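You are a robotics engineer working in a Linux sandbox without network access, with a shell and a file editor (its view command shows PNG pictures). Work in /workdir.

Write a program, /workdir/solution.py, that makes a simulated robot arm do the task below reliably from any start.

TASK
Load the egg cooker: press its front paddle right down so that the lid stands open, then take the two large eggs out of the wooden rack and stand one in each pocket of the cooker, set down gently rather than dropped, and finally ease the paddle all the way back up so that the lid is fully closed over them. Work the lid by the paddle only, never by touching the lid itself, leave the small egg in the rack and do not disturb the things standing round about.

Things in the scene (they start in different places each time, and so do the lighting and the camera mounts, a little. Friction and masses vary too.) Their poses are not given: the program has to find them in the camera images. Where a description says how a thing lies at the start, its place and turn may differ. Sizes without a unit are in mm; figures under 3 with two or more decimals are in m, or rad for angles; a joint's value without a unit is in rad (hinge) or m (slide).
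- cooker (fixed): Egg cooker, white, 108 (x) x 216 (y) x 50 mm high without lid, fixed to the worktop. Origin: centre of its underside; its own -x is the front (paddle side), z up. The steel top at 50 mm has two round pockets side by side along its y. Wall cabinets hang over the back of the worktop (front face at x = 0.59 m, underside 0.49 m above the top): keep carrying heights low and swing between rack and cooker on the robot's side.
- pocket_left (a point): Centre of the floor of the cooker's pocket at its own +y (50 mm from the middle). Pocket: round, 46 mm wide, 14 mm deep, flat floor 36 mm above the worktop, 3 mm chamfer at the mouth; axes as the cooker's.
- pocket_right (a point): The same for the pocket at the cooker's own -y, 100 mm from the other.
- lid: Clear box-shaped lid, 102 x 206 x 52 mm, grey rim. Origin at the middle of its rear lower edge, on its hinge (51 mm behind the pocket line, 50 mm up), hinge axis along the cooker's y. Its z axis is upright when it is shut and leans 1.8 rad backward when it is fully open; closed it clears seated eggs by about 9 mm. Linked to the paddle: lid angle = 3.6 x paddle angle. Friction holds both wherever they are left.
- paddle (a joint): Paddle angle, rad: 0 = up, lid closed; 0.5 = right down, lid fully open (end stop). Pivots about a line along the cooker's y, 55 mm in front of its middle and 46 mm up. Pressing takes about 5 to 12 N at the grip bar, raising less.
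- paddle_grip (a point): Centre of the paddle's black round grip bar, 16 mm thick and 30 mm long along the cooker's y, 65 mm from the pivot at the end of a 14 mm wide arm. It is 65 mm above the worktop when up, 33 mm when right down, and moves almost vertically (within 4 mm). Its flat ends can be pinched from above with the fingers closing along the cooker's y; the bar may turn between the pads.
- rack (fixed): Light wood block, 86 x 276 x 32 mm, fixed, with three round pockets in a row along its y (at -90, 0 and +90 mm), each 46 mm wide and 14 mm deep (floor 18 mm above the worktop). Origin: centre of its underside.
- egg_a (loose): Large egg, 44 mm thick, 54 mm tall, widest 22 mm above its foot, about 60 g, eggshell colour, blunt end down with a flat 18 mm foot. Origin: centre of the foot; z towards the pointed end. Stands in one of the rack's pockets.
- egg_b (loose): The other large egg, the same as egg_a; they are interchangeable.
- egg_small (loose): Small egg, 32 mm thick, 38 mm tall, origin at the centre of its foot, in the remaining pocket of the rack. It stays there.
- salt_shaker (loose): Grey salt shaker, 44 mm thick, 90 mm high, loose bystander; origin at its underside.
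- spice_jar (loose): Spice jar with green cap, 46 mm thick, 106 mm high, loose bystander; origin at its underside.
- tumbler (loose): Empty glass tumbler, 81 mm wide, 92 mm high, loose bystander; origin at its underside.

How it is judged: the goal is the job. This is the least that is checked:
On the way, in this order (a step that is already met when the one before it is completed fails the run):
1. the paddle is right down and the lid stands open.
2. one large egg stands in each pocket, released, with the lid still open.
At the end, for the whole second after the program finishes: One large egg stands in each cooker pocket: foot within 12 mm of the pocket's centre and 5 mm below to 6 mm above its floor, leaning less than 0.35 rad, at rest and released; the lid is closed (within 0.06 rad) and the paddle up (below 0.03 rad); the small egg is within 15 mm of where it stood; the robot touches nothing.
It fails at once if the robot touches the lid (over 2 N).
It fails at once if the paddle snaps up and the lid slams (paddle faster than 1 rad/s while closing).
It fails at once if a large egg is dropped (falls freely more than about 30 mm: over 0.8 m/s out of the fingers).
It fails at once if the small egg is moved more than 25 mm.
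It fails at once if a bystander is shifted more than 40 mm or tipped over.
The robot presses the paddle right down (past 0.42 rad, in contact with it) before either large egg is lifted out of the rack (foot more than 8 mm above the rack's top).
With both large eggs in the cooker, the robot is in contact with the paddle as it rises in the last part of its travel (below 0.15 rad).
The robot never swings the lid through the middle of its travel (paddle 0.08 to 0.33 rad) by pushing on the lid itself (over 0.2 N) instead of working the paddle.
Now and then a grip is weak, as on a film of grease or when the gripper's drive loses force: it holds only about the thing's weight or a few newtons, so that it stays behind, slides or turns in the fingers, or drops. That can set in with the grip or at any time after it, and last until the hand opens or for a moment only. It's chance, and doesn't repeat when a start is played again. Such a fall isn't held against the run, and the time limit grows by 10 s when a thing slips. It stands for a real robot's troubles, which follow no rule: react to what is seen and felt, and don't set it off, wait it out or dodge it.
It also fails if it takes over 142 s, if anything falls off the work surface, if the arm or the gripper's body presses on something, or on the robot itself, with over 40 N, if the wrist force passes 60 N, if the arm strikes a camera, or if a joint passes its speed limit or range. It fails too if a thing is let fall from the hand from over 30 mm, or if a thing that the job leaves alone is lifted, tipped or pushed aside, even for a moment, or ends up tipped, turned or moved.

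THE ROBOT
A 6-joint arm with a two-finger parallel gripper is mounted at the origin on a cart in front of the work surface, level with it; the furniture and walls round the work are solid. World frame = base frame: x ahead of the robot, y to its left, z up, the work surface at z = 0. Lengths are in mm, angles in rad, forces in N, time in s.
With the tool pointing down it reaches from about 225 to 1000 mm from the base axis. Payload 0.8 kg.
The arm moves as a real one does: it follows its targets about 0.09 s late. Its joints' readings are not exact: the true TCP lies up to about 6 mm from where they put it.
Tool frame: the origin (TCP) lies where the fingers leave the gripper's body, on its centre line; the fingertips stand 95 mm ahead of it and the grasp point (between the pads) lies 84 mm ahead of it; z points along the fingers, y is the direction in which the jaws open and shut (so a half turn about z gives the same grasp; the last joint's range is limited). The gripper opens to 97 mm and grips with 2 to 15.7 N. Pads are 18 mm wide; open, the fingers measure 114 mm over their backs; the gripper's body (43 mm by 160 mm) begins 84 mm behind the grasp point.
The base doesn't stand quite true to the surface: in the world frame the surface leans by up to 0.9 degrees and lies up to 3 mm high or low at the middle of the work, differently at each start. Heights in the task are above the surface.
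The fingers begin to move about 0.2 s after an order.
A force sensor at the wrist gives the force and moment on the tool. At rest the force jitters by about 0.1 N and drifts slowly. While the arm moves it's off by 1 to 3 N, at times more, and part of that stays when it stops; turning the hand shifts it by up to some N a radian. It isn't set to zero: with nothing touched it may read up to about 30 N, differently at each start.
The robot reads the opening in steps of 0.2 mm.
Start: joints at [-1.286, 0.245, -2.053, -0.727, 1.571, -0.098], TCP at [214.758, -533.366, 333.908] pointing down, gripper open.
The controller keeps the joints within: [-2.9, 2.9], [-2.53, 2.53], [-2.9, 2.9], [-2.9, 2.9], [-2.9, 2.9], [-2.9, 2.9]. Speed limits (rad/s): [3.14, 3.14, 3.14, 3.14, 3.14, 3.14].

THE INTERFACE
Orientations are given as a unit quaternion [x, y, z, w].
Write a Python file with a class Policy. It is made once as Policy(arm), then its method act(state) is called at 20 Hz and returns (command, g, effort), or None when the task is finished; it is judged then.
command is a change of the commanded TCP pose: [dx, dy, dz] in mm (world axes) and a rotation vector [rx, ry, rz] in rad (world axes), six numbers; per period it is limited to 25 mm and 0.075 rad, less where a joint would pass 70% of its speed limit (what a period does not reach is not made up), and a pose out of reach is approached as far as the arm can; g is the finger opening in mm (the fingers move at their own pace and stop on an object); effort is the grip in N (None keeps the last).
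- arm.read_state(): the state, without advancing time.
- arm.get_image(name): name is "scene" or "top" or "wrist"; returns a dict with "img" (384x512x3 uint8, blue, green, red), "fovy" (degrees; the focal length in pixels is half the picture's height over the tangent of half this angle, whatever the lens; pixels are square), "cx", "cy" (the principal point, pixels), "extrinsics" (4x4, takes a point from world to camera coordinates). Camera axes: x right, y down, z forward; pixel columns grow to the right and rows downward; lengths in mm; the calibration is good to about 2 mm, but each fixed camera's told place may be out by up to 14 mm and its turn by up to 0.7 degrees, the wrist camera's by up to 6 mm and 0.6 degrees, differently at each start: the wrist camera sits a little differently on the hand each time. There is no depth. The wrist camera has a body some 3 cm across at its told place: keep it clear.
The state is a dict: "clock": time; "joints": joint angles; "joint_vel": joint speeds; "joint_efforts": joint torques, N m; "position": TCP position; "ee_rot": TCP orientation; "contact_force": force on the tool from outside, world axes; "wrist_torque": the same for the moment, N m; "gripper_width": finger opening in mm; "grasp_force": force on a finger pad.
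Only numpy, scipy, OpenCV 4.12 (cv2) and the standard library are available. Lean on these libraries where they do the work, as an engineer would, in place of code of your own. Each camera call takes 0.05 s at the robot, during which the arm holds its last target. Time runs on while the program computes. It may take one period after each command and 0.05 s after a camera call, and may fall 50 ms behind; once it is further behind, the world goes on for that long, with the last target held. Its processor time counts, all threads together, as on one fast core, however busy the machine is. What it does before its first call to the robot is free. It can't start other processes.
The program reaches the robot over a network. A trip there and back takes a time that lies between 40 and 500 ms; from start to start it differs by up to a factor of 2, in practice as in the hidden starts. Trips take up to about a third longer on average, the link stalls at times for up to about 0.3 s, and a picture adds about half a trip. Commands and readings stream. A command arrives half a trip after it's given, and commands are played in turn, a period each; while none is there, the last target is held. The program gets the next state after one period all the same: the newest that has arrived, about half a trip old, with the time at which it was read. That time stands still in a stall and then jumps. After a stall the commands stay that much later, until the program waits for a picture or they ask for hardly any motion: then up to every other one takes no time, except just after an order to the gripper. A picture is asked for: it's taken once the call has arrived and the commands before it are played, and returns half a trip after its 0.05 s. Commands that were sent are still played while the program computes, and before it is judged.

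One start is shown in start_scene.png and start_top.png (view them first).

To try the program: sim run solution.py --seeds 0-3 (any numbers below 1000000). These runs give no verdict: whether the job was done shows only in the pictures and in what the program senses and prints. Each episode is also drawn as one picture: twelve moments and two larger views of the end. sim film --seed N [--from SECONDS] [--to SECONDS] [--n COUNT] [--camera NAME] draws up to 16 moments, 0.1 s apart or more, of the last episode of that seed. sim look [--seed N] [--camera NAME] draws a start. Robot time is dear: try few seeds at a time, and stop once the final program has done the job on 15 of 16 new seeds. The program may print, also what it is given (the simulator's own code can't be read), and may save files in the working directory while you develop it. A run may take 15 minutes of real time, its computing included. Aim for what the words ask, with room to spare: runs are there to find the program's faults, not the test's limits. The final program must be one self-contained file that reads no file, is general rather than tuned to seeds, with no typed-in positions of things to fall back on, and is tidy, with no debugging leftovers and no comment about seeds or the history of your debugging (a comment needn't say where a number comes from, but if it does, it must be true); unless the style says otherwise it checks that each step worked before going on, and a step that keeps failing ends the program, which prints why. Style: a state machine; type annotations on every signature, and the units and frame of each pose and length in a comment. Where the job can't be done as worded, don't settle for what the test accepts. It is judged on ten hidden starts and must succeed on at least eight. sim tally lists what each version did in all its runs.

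View /workdir/start_scene.png

View /workdir/start_top.png

```bash
cd /workdir; ls -la; sim --help; sim run --help; sim look --help; sim film --help; nproc; python3 -c "import scipy,numpy,cv2;print(scipy.__version__,numpy.__version__)"
```

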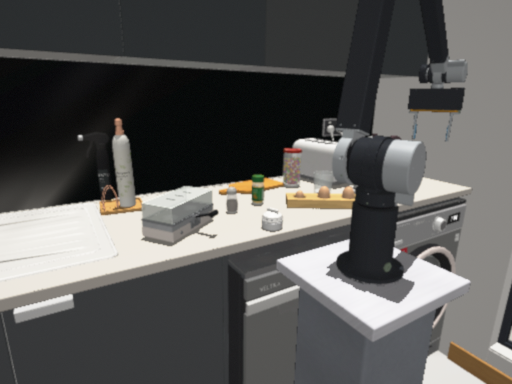

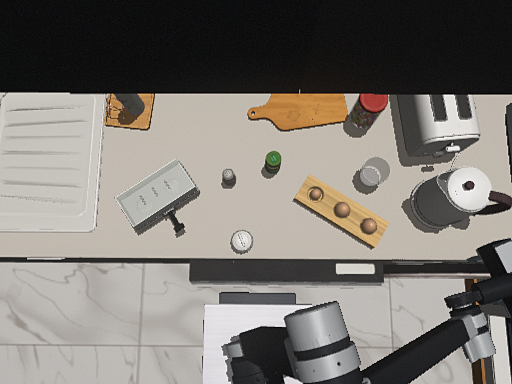

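```text
total 524
drwxr-xr-x  3 agent agent   4096 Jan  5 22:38 .
drwxr-xr-x 23 root  root    4096 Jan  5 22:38 ..
drwxr-xr-x  2 agent agent   4096 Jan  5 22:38 pics
-rw-r--r--  1 agent agent 218162 Jan  1  1970 start_scene.png
-rw-r--r--  1 agent agent 301039 Jan  1  1970 start_top.png
usage: sim [-h] {run,look,film,tally} ...

positional arguments:
  {run,look,film,tally}

options:
  -h, --help            show this help message and exit
usage: sim run [-h] [--seeds SEEDS] [--film] program

positional arguments:
  program

options:
  -h, --help     show this help message and exit
  --seeds SEEDS
  --film
usage: sim look [-h] [--seed SEED] [--camera CAMERA]

options:
  -h, --help       show this help message and exit
  --seed SEED
  --camera CAMERA
usage: sim film [-h] [--seed SEED] [--from START] [--to STOP] [--n N]
                [--camera CAMERA]

options:
  -h, --help       show this help message and exit
  --seed SEED
  --from START
  --to STOP
  --n N
  --camera CAMERA
4
1.16.1 2.3.5
```

```bash
cd /workdir; for s in 1 2 3 4 5 6 7 8 9 10 11 12; do sim look --seed $s --camera top; done; sim look --seed 1 --camera wrist; ls pics; sim tally
```

```text
picture: /workdir/pics/look_1.png
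picture: /workdir/pics/look_2.png
picture: /workdir/pics/look_3.png
picture: /workdir/pics/look_4.png
picture: /workdir/pics/look_5.png
picture: /workdir/pics/look_6.png
picture: /workdir/pics/look_7.png
picture: /workdir/pics/look_8.png
picture: /workdir/pics/look_9.png
picture: /workdir/pics/look_10.png
picture: /workdir/pics/look_11.png
picture: /workdir/pics/look_12.png
picture: /workdir/pics/look_13.png
look_1.png
look_10.png
look_11.png
look_12.png
look_13.png
look_2.png
look_3.png
look_4.png
look_5.png
look_6.png
look_7.png
look_8.png
look_9.png
no runs yet
```

```bash
cd /workdir; mkdir -p dev; python3 -c "
import cv2,numpy as np
ims=[cv2.imread(f'pics/look_{i}.png') for i in range(1,13)]
print(ims[0].shape)
cv2.imwrite('dev/m.png',np.vstack([np.hstack(ims[i*3:i*3+3]) for i in range(4)]))"
```

View /workdir/dev/m.png

View /workdir/pics/look_13.png

```text
(384, 512, 3)
```

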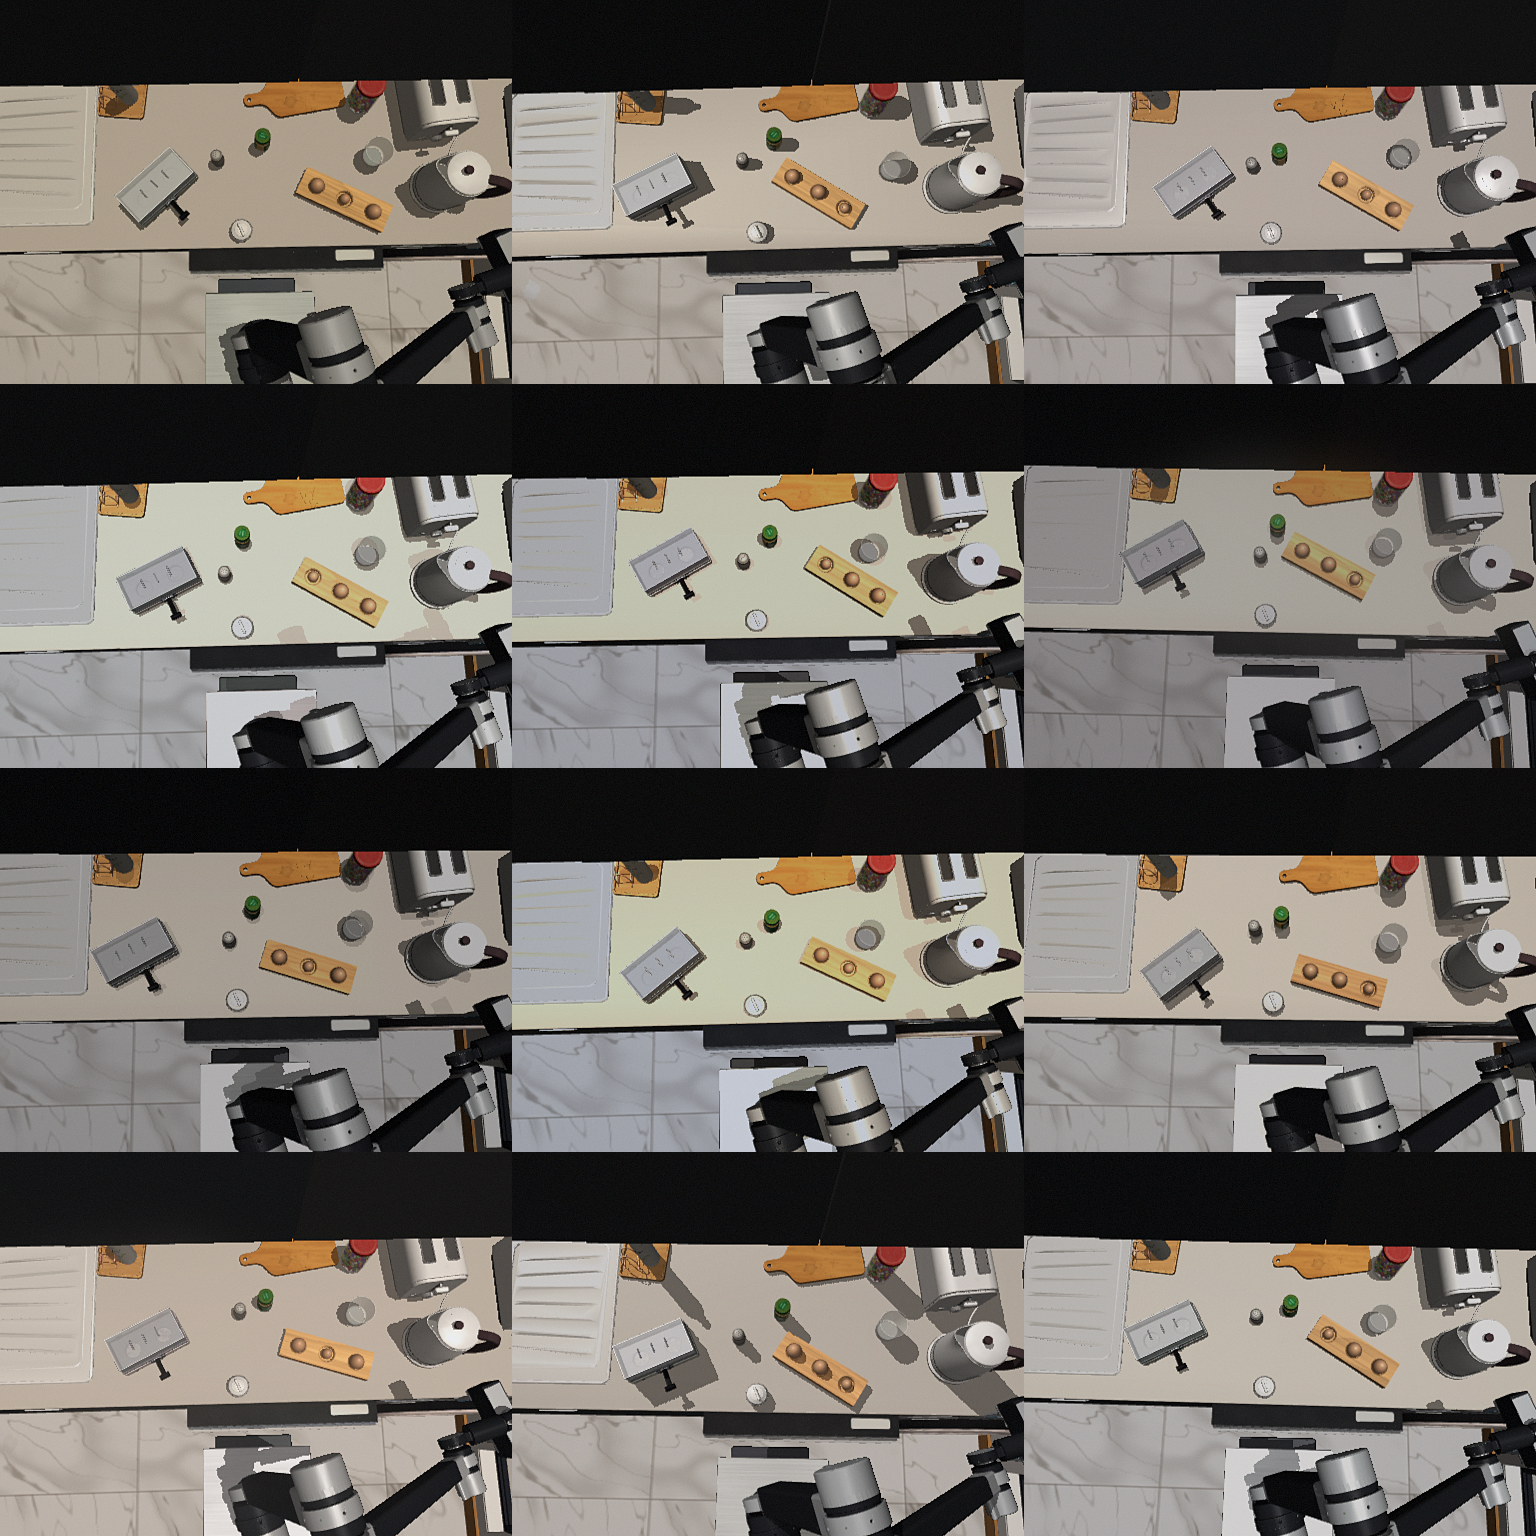

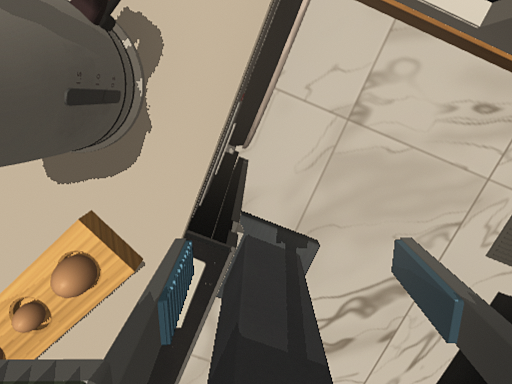

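```bash
cd /workdir; cat > dev/p0.py <<'E'
import numpy as np, pickle
from scipy.spatial.transform import Rotation as R
np.set_printoptions(precision=3,suppress=True)
class Policy:
    def __init__(s,arm):
        s.arm=arm
    def act(s,st):
        print(st)
        T=np.eye(4);T[:3,:3]=R.from_quat(st['ee_rot']).as_matrix();T[:3,3]=st['position']
        print(T)
        d={}
        for n in ['scene','top','wrist']:
            im=s.arm.get_image(n); d[n]=im
            print(n,{k:v for k,v in im.items() if k!='img'})
            print(np.linalg.inv(im['extrinsics']))
        print(np.linalg.inv(T)@np.linalg.inv(im['extrinsics']))
        print(s.arm.read_state()['clock'])
        pickle.dump(d,open('p0.pkl','wb'))
        return None
E
sim run dev/p0.py --seeds 1; ls
```

```text
seed 1: ran (3.1 s)
  peaks (forces smoothed over 0.04 s; joint_speed as a share of its limit): {'wrist_N': 0.02, 'joint_speed': 0.0}
  printed:
    {'clock': 0.0, 'joints': array([-1.286,  0.246, -2.053, -0.726,  1.571, -0.098]), 'joint_vel': array([-0.   ,  0.   , -0.001, -0.001,  0.001,  0.001]), 'joint_efforts': array([  0.167, -18.428,   8.037,  -1.497,   0.013,   0.006]), 'position': array([ 214.662, -533.062,  333.123]), 'ee_rot': array([ 0.829, -0.56 , -0.001, -0.001]), 'contact_force': array([ 0.623, -4.325, -1.916]), 'wrist_torque': array([0.023, 0.009, 0.008]), 'grasp_force': 0.0, 'gripper_width': 96.57000000000001}
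    [[   0.374   -0.928   -0.001  214.662]
     [  -0.928   -0.374    0.002 -533.062]
     [  -0.002   -0.      -1.     333.123]
     [   0.       0.       0.       1.   ]]
    scene {'fovy': 59.50805896706913, 'cx': 254.11487931462966, 'cy': 188.95510210807612, 'extrinsics': array([[ -0.54 ,  -0.842,  -0.001, 287.925],
           [ -0.243,   0.157,  -0.957, 163.107],
           [  0.806,  -0.516,  -0.289, 775.348],
           [  0.   ,   0.   ,   0.   ,   1.   ]])}
    [[  -0.54    -0.243    0.806 -430.108]
     [  -0.842    0.157   -0.516  617.173]
     [  -0.001   -0.957   -0.289  380.491]
     [   0.       0.       0.       1.   ]]
    top {'fovy': 45.57684241071655, 'cx': 253.64117734830242, 'cy': 191.23502303070453, 'extrinsics': array([[  -0.019,   -1.   ,   -0.   ,   36.413],
           [  -0.989,    0.019,   -0.145,  431.586],
           [   0.145,   -0.002,   -0.989, 1307.374],
           [   0.   ,    0.   ,    0.   ,    1.   ]])}
    [[  -0.019   -0.989    0.145  237.541]
     [  -1.       0.019   -0.002   31.295]
     [  -0.      -0.145   -0.989 1356.25 ]
     [   0.       0.       0.       1.   ]]
    wrist {'fovy': 58.463709734132706, 'cx': 253.77493723208377, 'cy': 188.87564003563816, 'extrinsics': array([[ -0.928,  -0.373,   0.001,  22.678],
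           [ -0.359,   0.893,   0.272, 517.147],
           [ -0.102,   0.251,  -0.962, 552.262],
           [  0.   ,   0.   ,   0.   ,   1.   ]])}
    [[  -0.928   -0.359   -0.102  263.231]
     [  -0.373    0.893    0.251 -592.213]
     [   0.001    0.272   -0.962  391.077]
     [   0.       0.       0.       1.   ]]
    [[ -0.     -0.963  -0.27   72.891]
     [  1.     -0.001   0.001 -22.972]
     [ -0.001  -0.27    0.963 -58.1  ]
     [  0.      0.      0.      1.   ]]
    1.6083
1 run
dev
p0.pkl
pics
start_scene.png
start_top.png
```

```bash
cd /workdir; mv p0.pkl dev/; ls pics; python3 -c "
import cv2,pickle,numpy as np
d=pickle.load(open('dev/p0.pkl','rb'))
a=cv2.resize(d['top']['img'][110:260,90:420],None,fx=4,fy=4,interpolation=cv2.INTER_CUBIC)
b=cv2.resize(d['wrist']['img'][220:370,140:470],None,fx=4,fy=4,interpolation=cv2.INTER_CUBIC)
cv2.imwrite('dev/m.png',np.vstack([a,b]))"
```

View /workdir/dev/m.png

```text
look_1.png
look_10.png
look_11.png
look_12.png
look_13.png
look_2.png
look_3.png
look_4.png
look_5.png
look_6.png
look_7.png
look_8.png
look_9.png
```

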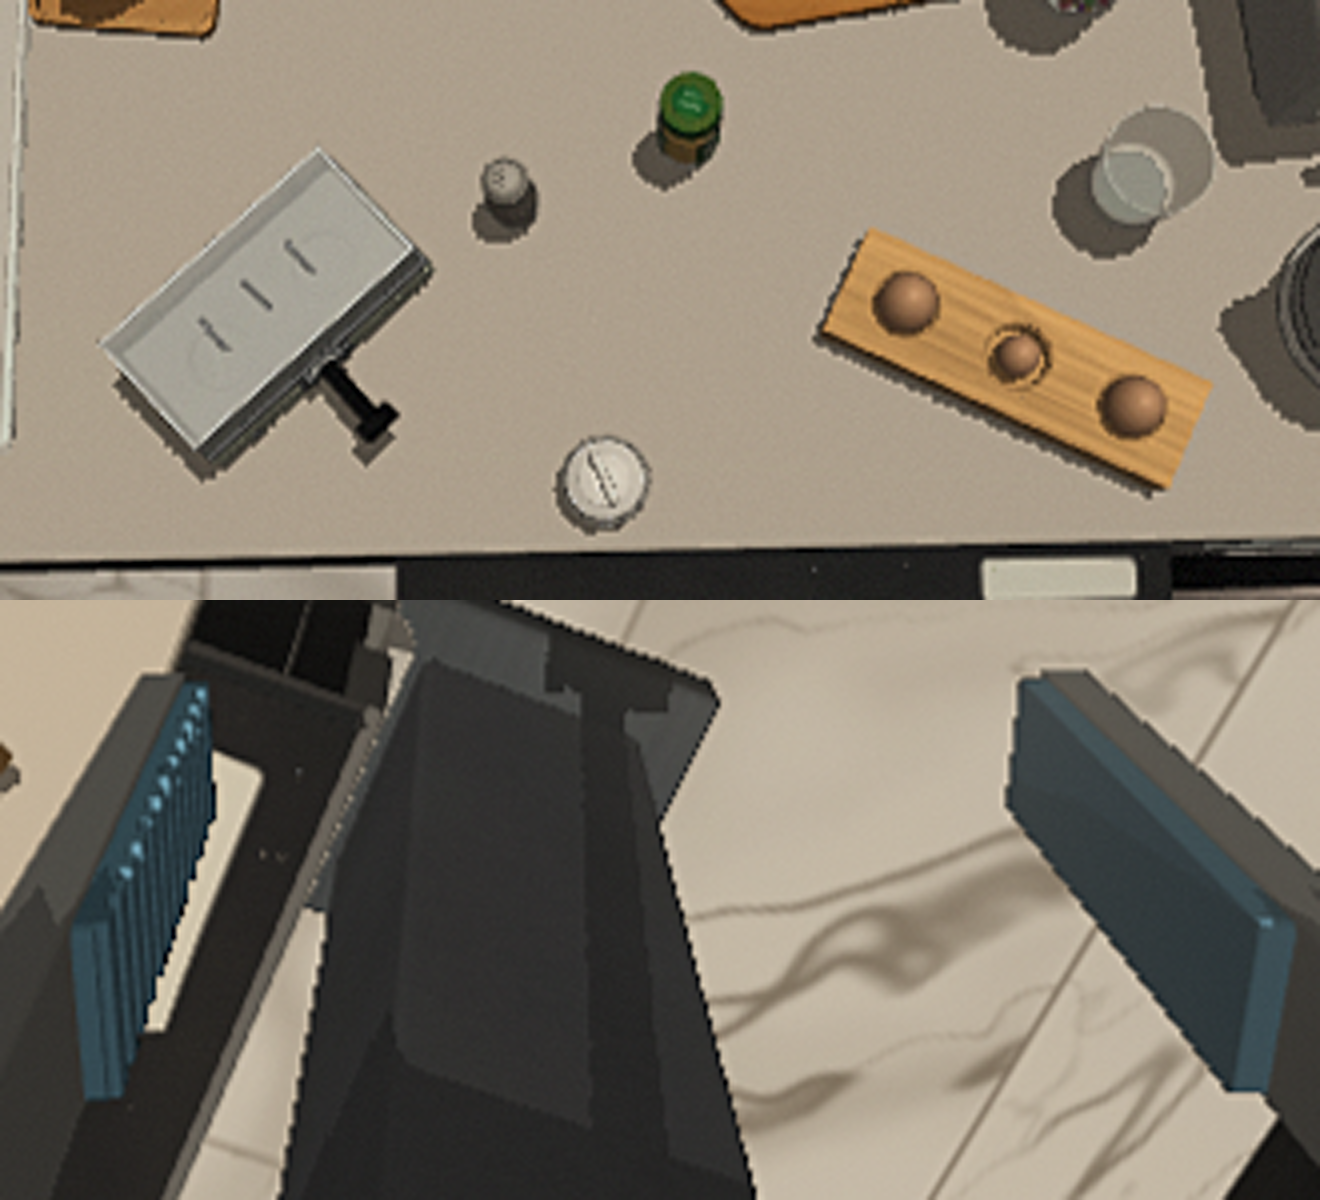

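```bash
cd /workdir; cat > dev/coarse.py <<'E'
import numpy as np, cv2
from scipy.spatial.transform import Rotation as R
class View:
    def __init__(s,d):
        s.img=d['img']; s.f=s.img.shape[0]/2/np.tan(np.radians(d['fovy'])/2); s.c=np.array([d['cx'],d['cy']]); s.E=np.array(d['extrinsics']); s.T=np.linalg.inv(s.E)
    def project(s,P):
        p=np.asarray(P)@s.E[:3,:3].T+s.E[:3,3]; return p[...,:2]/p[...,2:]*s.f+s.c
    def lift(s,uv,z):
        uv=np.asarray(uv,float); d=np.concatenate([(uv-s.c)/s.f,np.ones(uv.shape[:-1]+(1,))],-1)@s.T[:3,:3].T
        return s.T[:3,3]+d*(z-s.T[2,3])/d[...,2:]
def rz(a): return R.from_euler('z',a).as_matrix()
def find_rack(v):
    hsv=cv2.cvtColor(v.img,cv2.COLOR_BGR2HSV)
    m=cv2.inRange(hsv,(5,85,60),(32,255,255))
    best=None
    for c in cv2.findContours(m,cv2.RETR_EXTERNAL,cv2.CHAIN_APPROX_NONE)[0]:
        if len(c)<60: continue
        p=v.lift(c[:,0],32)[:,:2].astype(np.float32)
        (x,y),(w,h),a=cv2.minAreaRect(p); a=np.radians(a)
        if w>h: w,h,a=h,w,a+np.pi/2
        if np.cos(a)*x+np.sin(a)*y<0: a-=np.pi
        e=abs(w-86)+abs(h-276)
        if best is None or e<best[0]: best=(e,x,y,a,w,h)
    return best
def find_paddle(v):
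    g=v.img.max(2); out=[]
    for th in (25,35,45):
      m=(g<th).astype(np.uint8)
      n,l,st,_=cv2.connectedComponentsWithStats(m)
      for i in range(1,n):
        if not 40<st[i,4]<300: continue
        r,c=np.nonzero(l==i); p=v.lift(np.c_[c,r],62)[:,:2]
        mu=p.mean(0); w,U=np.linalg.eigh(np.cov(p.T)); ax=U[:,1]*np.sign(U[:,1]@mu)
        if 250<mu[0]<590 and abs(mu[1])<450 and mu[1]>0:
            t=(p-mu)@ax; out.append((th,*(mu+ax*(t.min()+7)),np.arctan2(ax[1],ax[0]),*np.sqrt(w),st[i,4]))
    return out
if __name__=='__main__':
    import pickle
    np.set_printoptions(precision=2,suppress=True)
    d=pickle.load(open('dev/p0.pkl','rb'))['top']
    for i in range(1,13):
        d['img']=cv2.imread(f'pics/look_{i}.png'); v=View(d)
        print(i,np.array(find_rack(v))); print(np.array(find_paddle(v)))
E
python3 dev/coarse.py
```

```text
1 [   6.38  403.28 -233.5    -0.46   91.94  275.56]
[[ 25.   362.89 228.29   0.72   5.69  19.46 120.  ]
 [ 25.   266.08 155.44   1.57   1.08 122.85 199.  ]
 [ 35.   362.65 228.49   0.71   7.08  20.55 138.  ]
 [ 45.   362.94 228.48   0.75   8.52  21.47 148.  ]]
2 [   8.05  425.06 -124.19   -0.57   88.75  270.7 ]
[[ 25.   348.13 298.13   0.45   6.02  19.44 106.  ]
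 [ 35.   347.75 297.45   0.51   6.88  20.38 126.  ]
 [ 45.   374.07 288.28   1.52  21.72  28.81 201.  ]]
3 [   7.68  415.76 -227.61   -0.54   89.11  271.42]
[[ 25.   366.95 202.19   0.62   5.34  18.88  95.  ]
 [ 25.   258.48 203.21   1.57   1.26 102.19 198.  ]
 [ 35.   366.3  202.01   0.61   7.3   20.19 119.  ]
 [ 45.   365.74 200.78   0.63   7.71  20.77 138.  ]]
4 [   5.78  378.7  -220.49   -0.53   89.28  273.5 ]
[[ 25.   317.51 249.72   0.46   5.8   19.66 103.  ]
 [ 35.   316.51 250.63   0.37   6.83  20.35 128.  ]
 [ 45.   316.08 251.01   0.34   7.35  20.77 144.  ]]
5 [  10.3   414.59 -220.03   -0.58   83.06  268.64]
[[ 25.   376.38 246.7    0.56   6.36  19.41 100.  ]
 [ 35.   376.46 248.23   0.47   7.87  20.23 119.  ]
 [ 45.   525.7    3.55   1.53   9.75  12.57  72.  ]
 [ 45.   374.92 248.55   0.44   8.06  20.56 134.  ]]
6 [   8.16  458.64 -118.92   -0.52   86.76  268.61]
[[ 35.   401.25 306.39   0.49   5.63  18.93  92.  ]
 [ 45.   400.89 307.44   0.44   8.22  20.53 136.  ]]
7 [   2.21  408.87 -129.96   -0.32   85.35  274.44]
[[ 25.   561.29  17.28   1.55   9.3   10.29  55.  ]
 [ 25.   353.45 314.26   0.43   7.94  21.09 140.  ]
 [ 35.   561.83  17.3    1.52   8.87  12.8  100.  ]
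 [ 35.   353.12 314.97   0.38   8.47  21.47 172.  ]
 [ 45.   561.55  17.51   1.44   9.29  13.46 121.  ]
 [ 45.   476.11  85.76   1.77   5.58  10.78  56.  ]
 [ 45.   461.09 265.38   2.06   2.27  59.82 194.  ]
 [ 45.   349.98 312.72   0.37   9.2   22.5  195.  ]]
8 [   8.48  399.58 -210.5    -0.46   88.47  269.99]
[[ 25.   331.77 251.95   0.72   6.23  19.91 103.  ]
 [ 35.   331.2  252.69   0.68   7.65  20.31 123.  ]
 [ 45.   517.46  -2.26   1.56   6.32  10.93  53.  ]
 [ 45.   331.79 251.93   0.75   8.25  20.95 140.  ]]
9 [   7.03  367.41 -148.41   -0.31   84.62  270.35]
[[ 25.   330.21 237.16   0.65   5.72  18.89 106.  ]
 [ 35.   329.54 236.76   0.68   6.32  19.52 129.  ]
 [ 45.   536.17   2.8    1.46   8.37  11.89  52.  ]
 [ 45.   505.5   98.67  -1.22   6.63  10.1   44.  ]
 [ 45.   328.31 238.05   0.54   8.4   21.17 148.  ]]
10 [   9.04  396.75 -182.47   -0.3    86.82  267.78]
[[ 45.   341.64 282.25   0.45   5.45  18.29  94.  ]]
11 [   4.48  355.85 -126.85   -0.59   89.33  274.85]
[[ 25.   327.89 304.83   0.45   3.42  10.93  49.  ]
 [ 25.   310.78 294.26   1.97   4.25   8.25  51.  ]
 [ 35.   307.5  300.27   0.35   6.35  19.52 130.  ]
 [ 45.   305.77 301.58   0.23   8.32  21.57 158.  ]]
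12 [  11.7   407.37 -191.72   -0.6    83.2   267.1 ]
[[ 25.   367.19 302.9    0.44   6.17  19.49 111.  ]
 [ 35.   365.8  303.8    0.35   7.18  20.24 131.  ]
 [ 45.   365.63 303.28   0.36   8.72  21.07 144.  ]]
```

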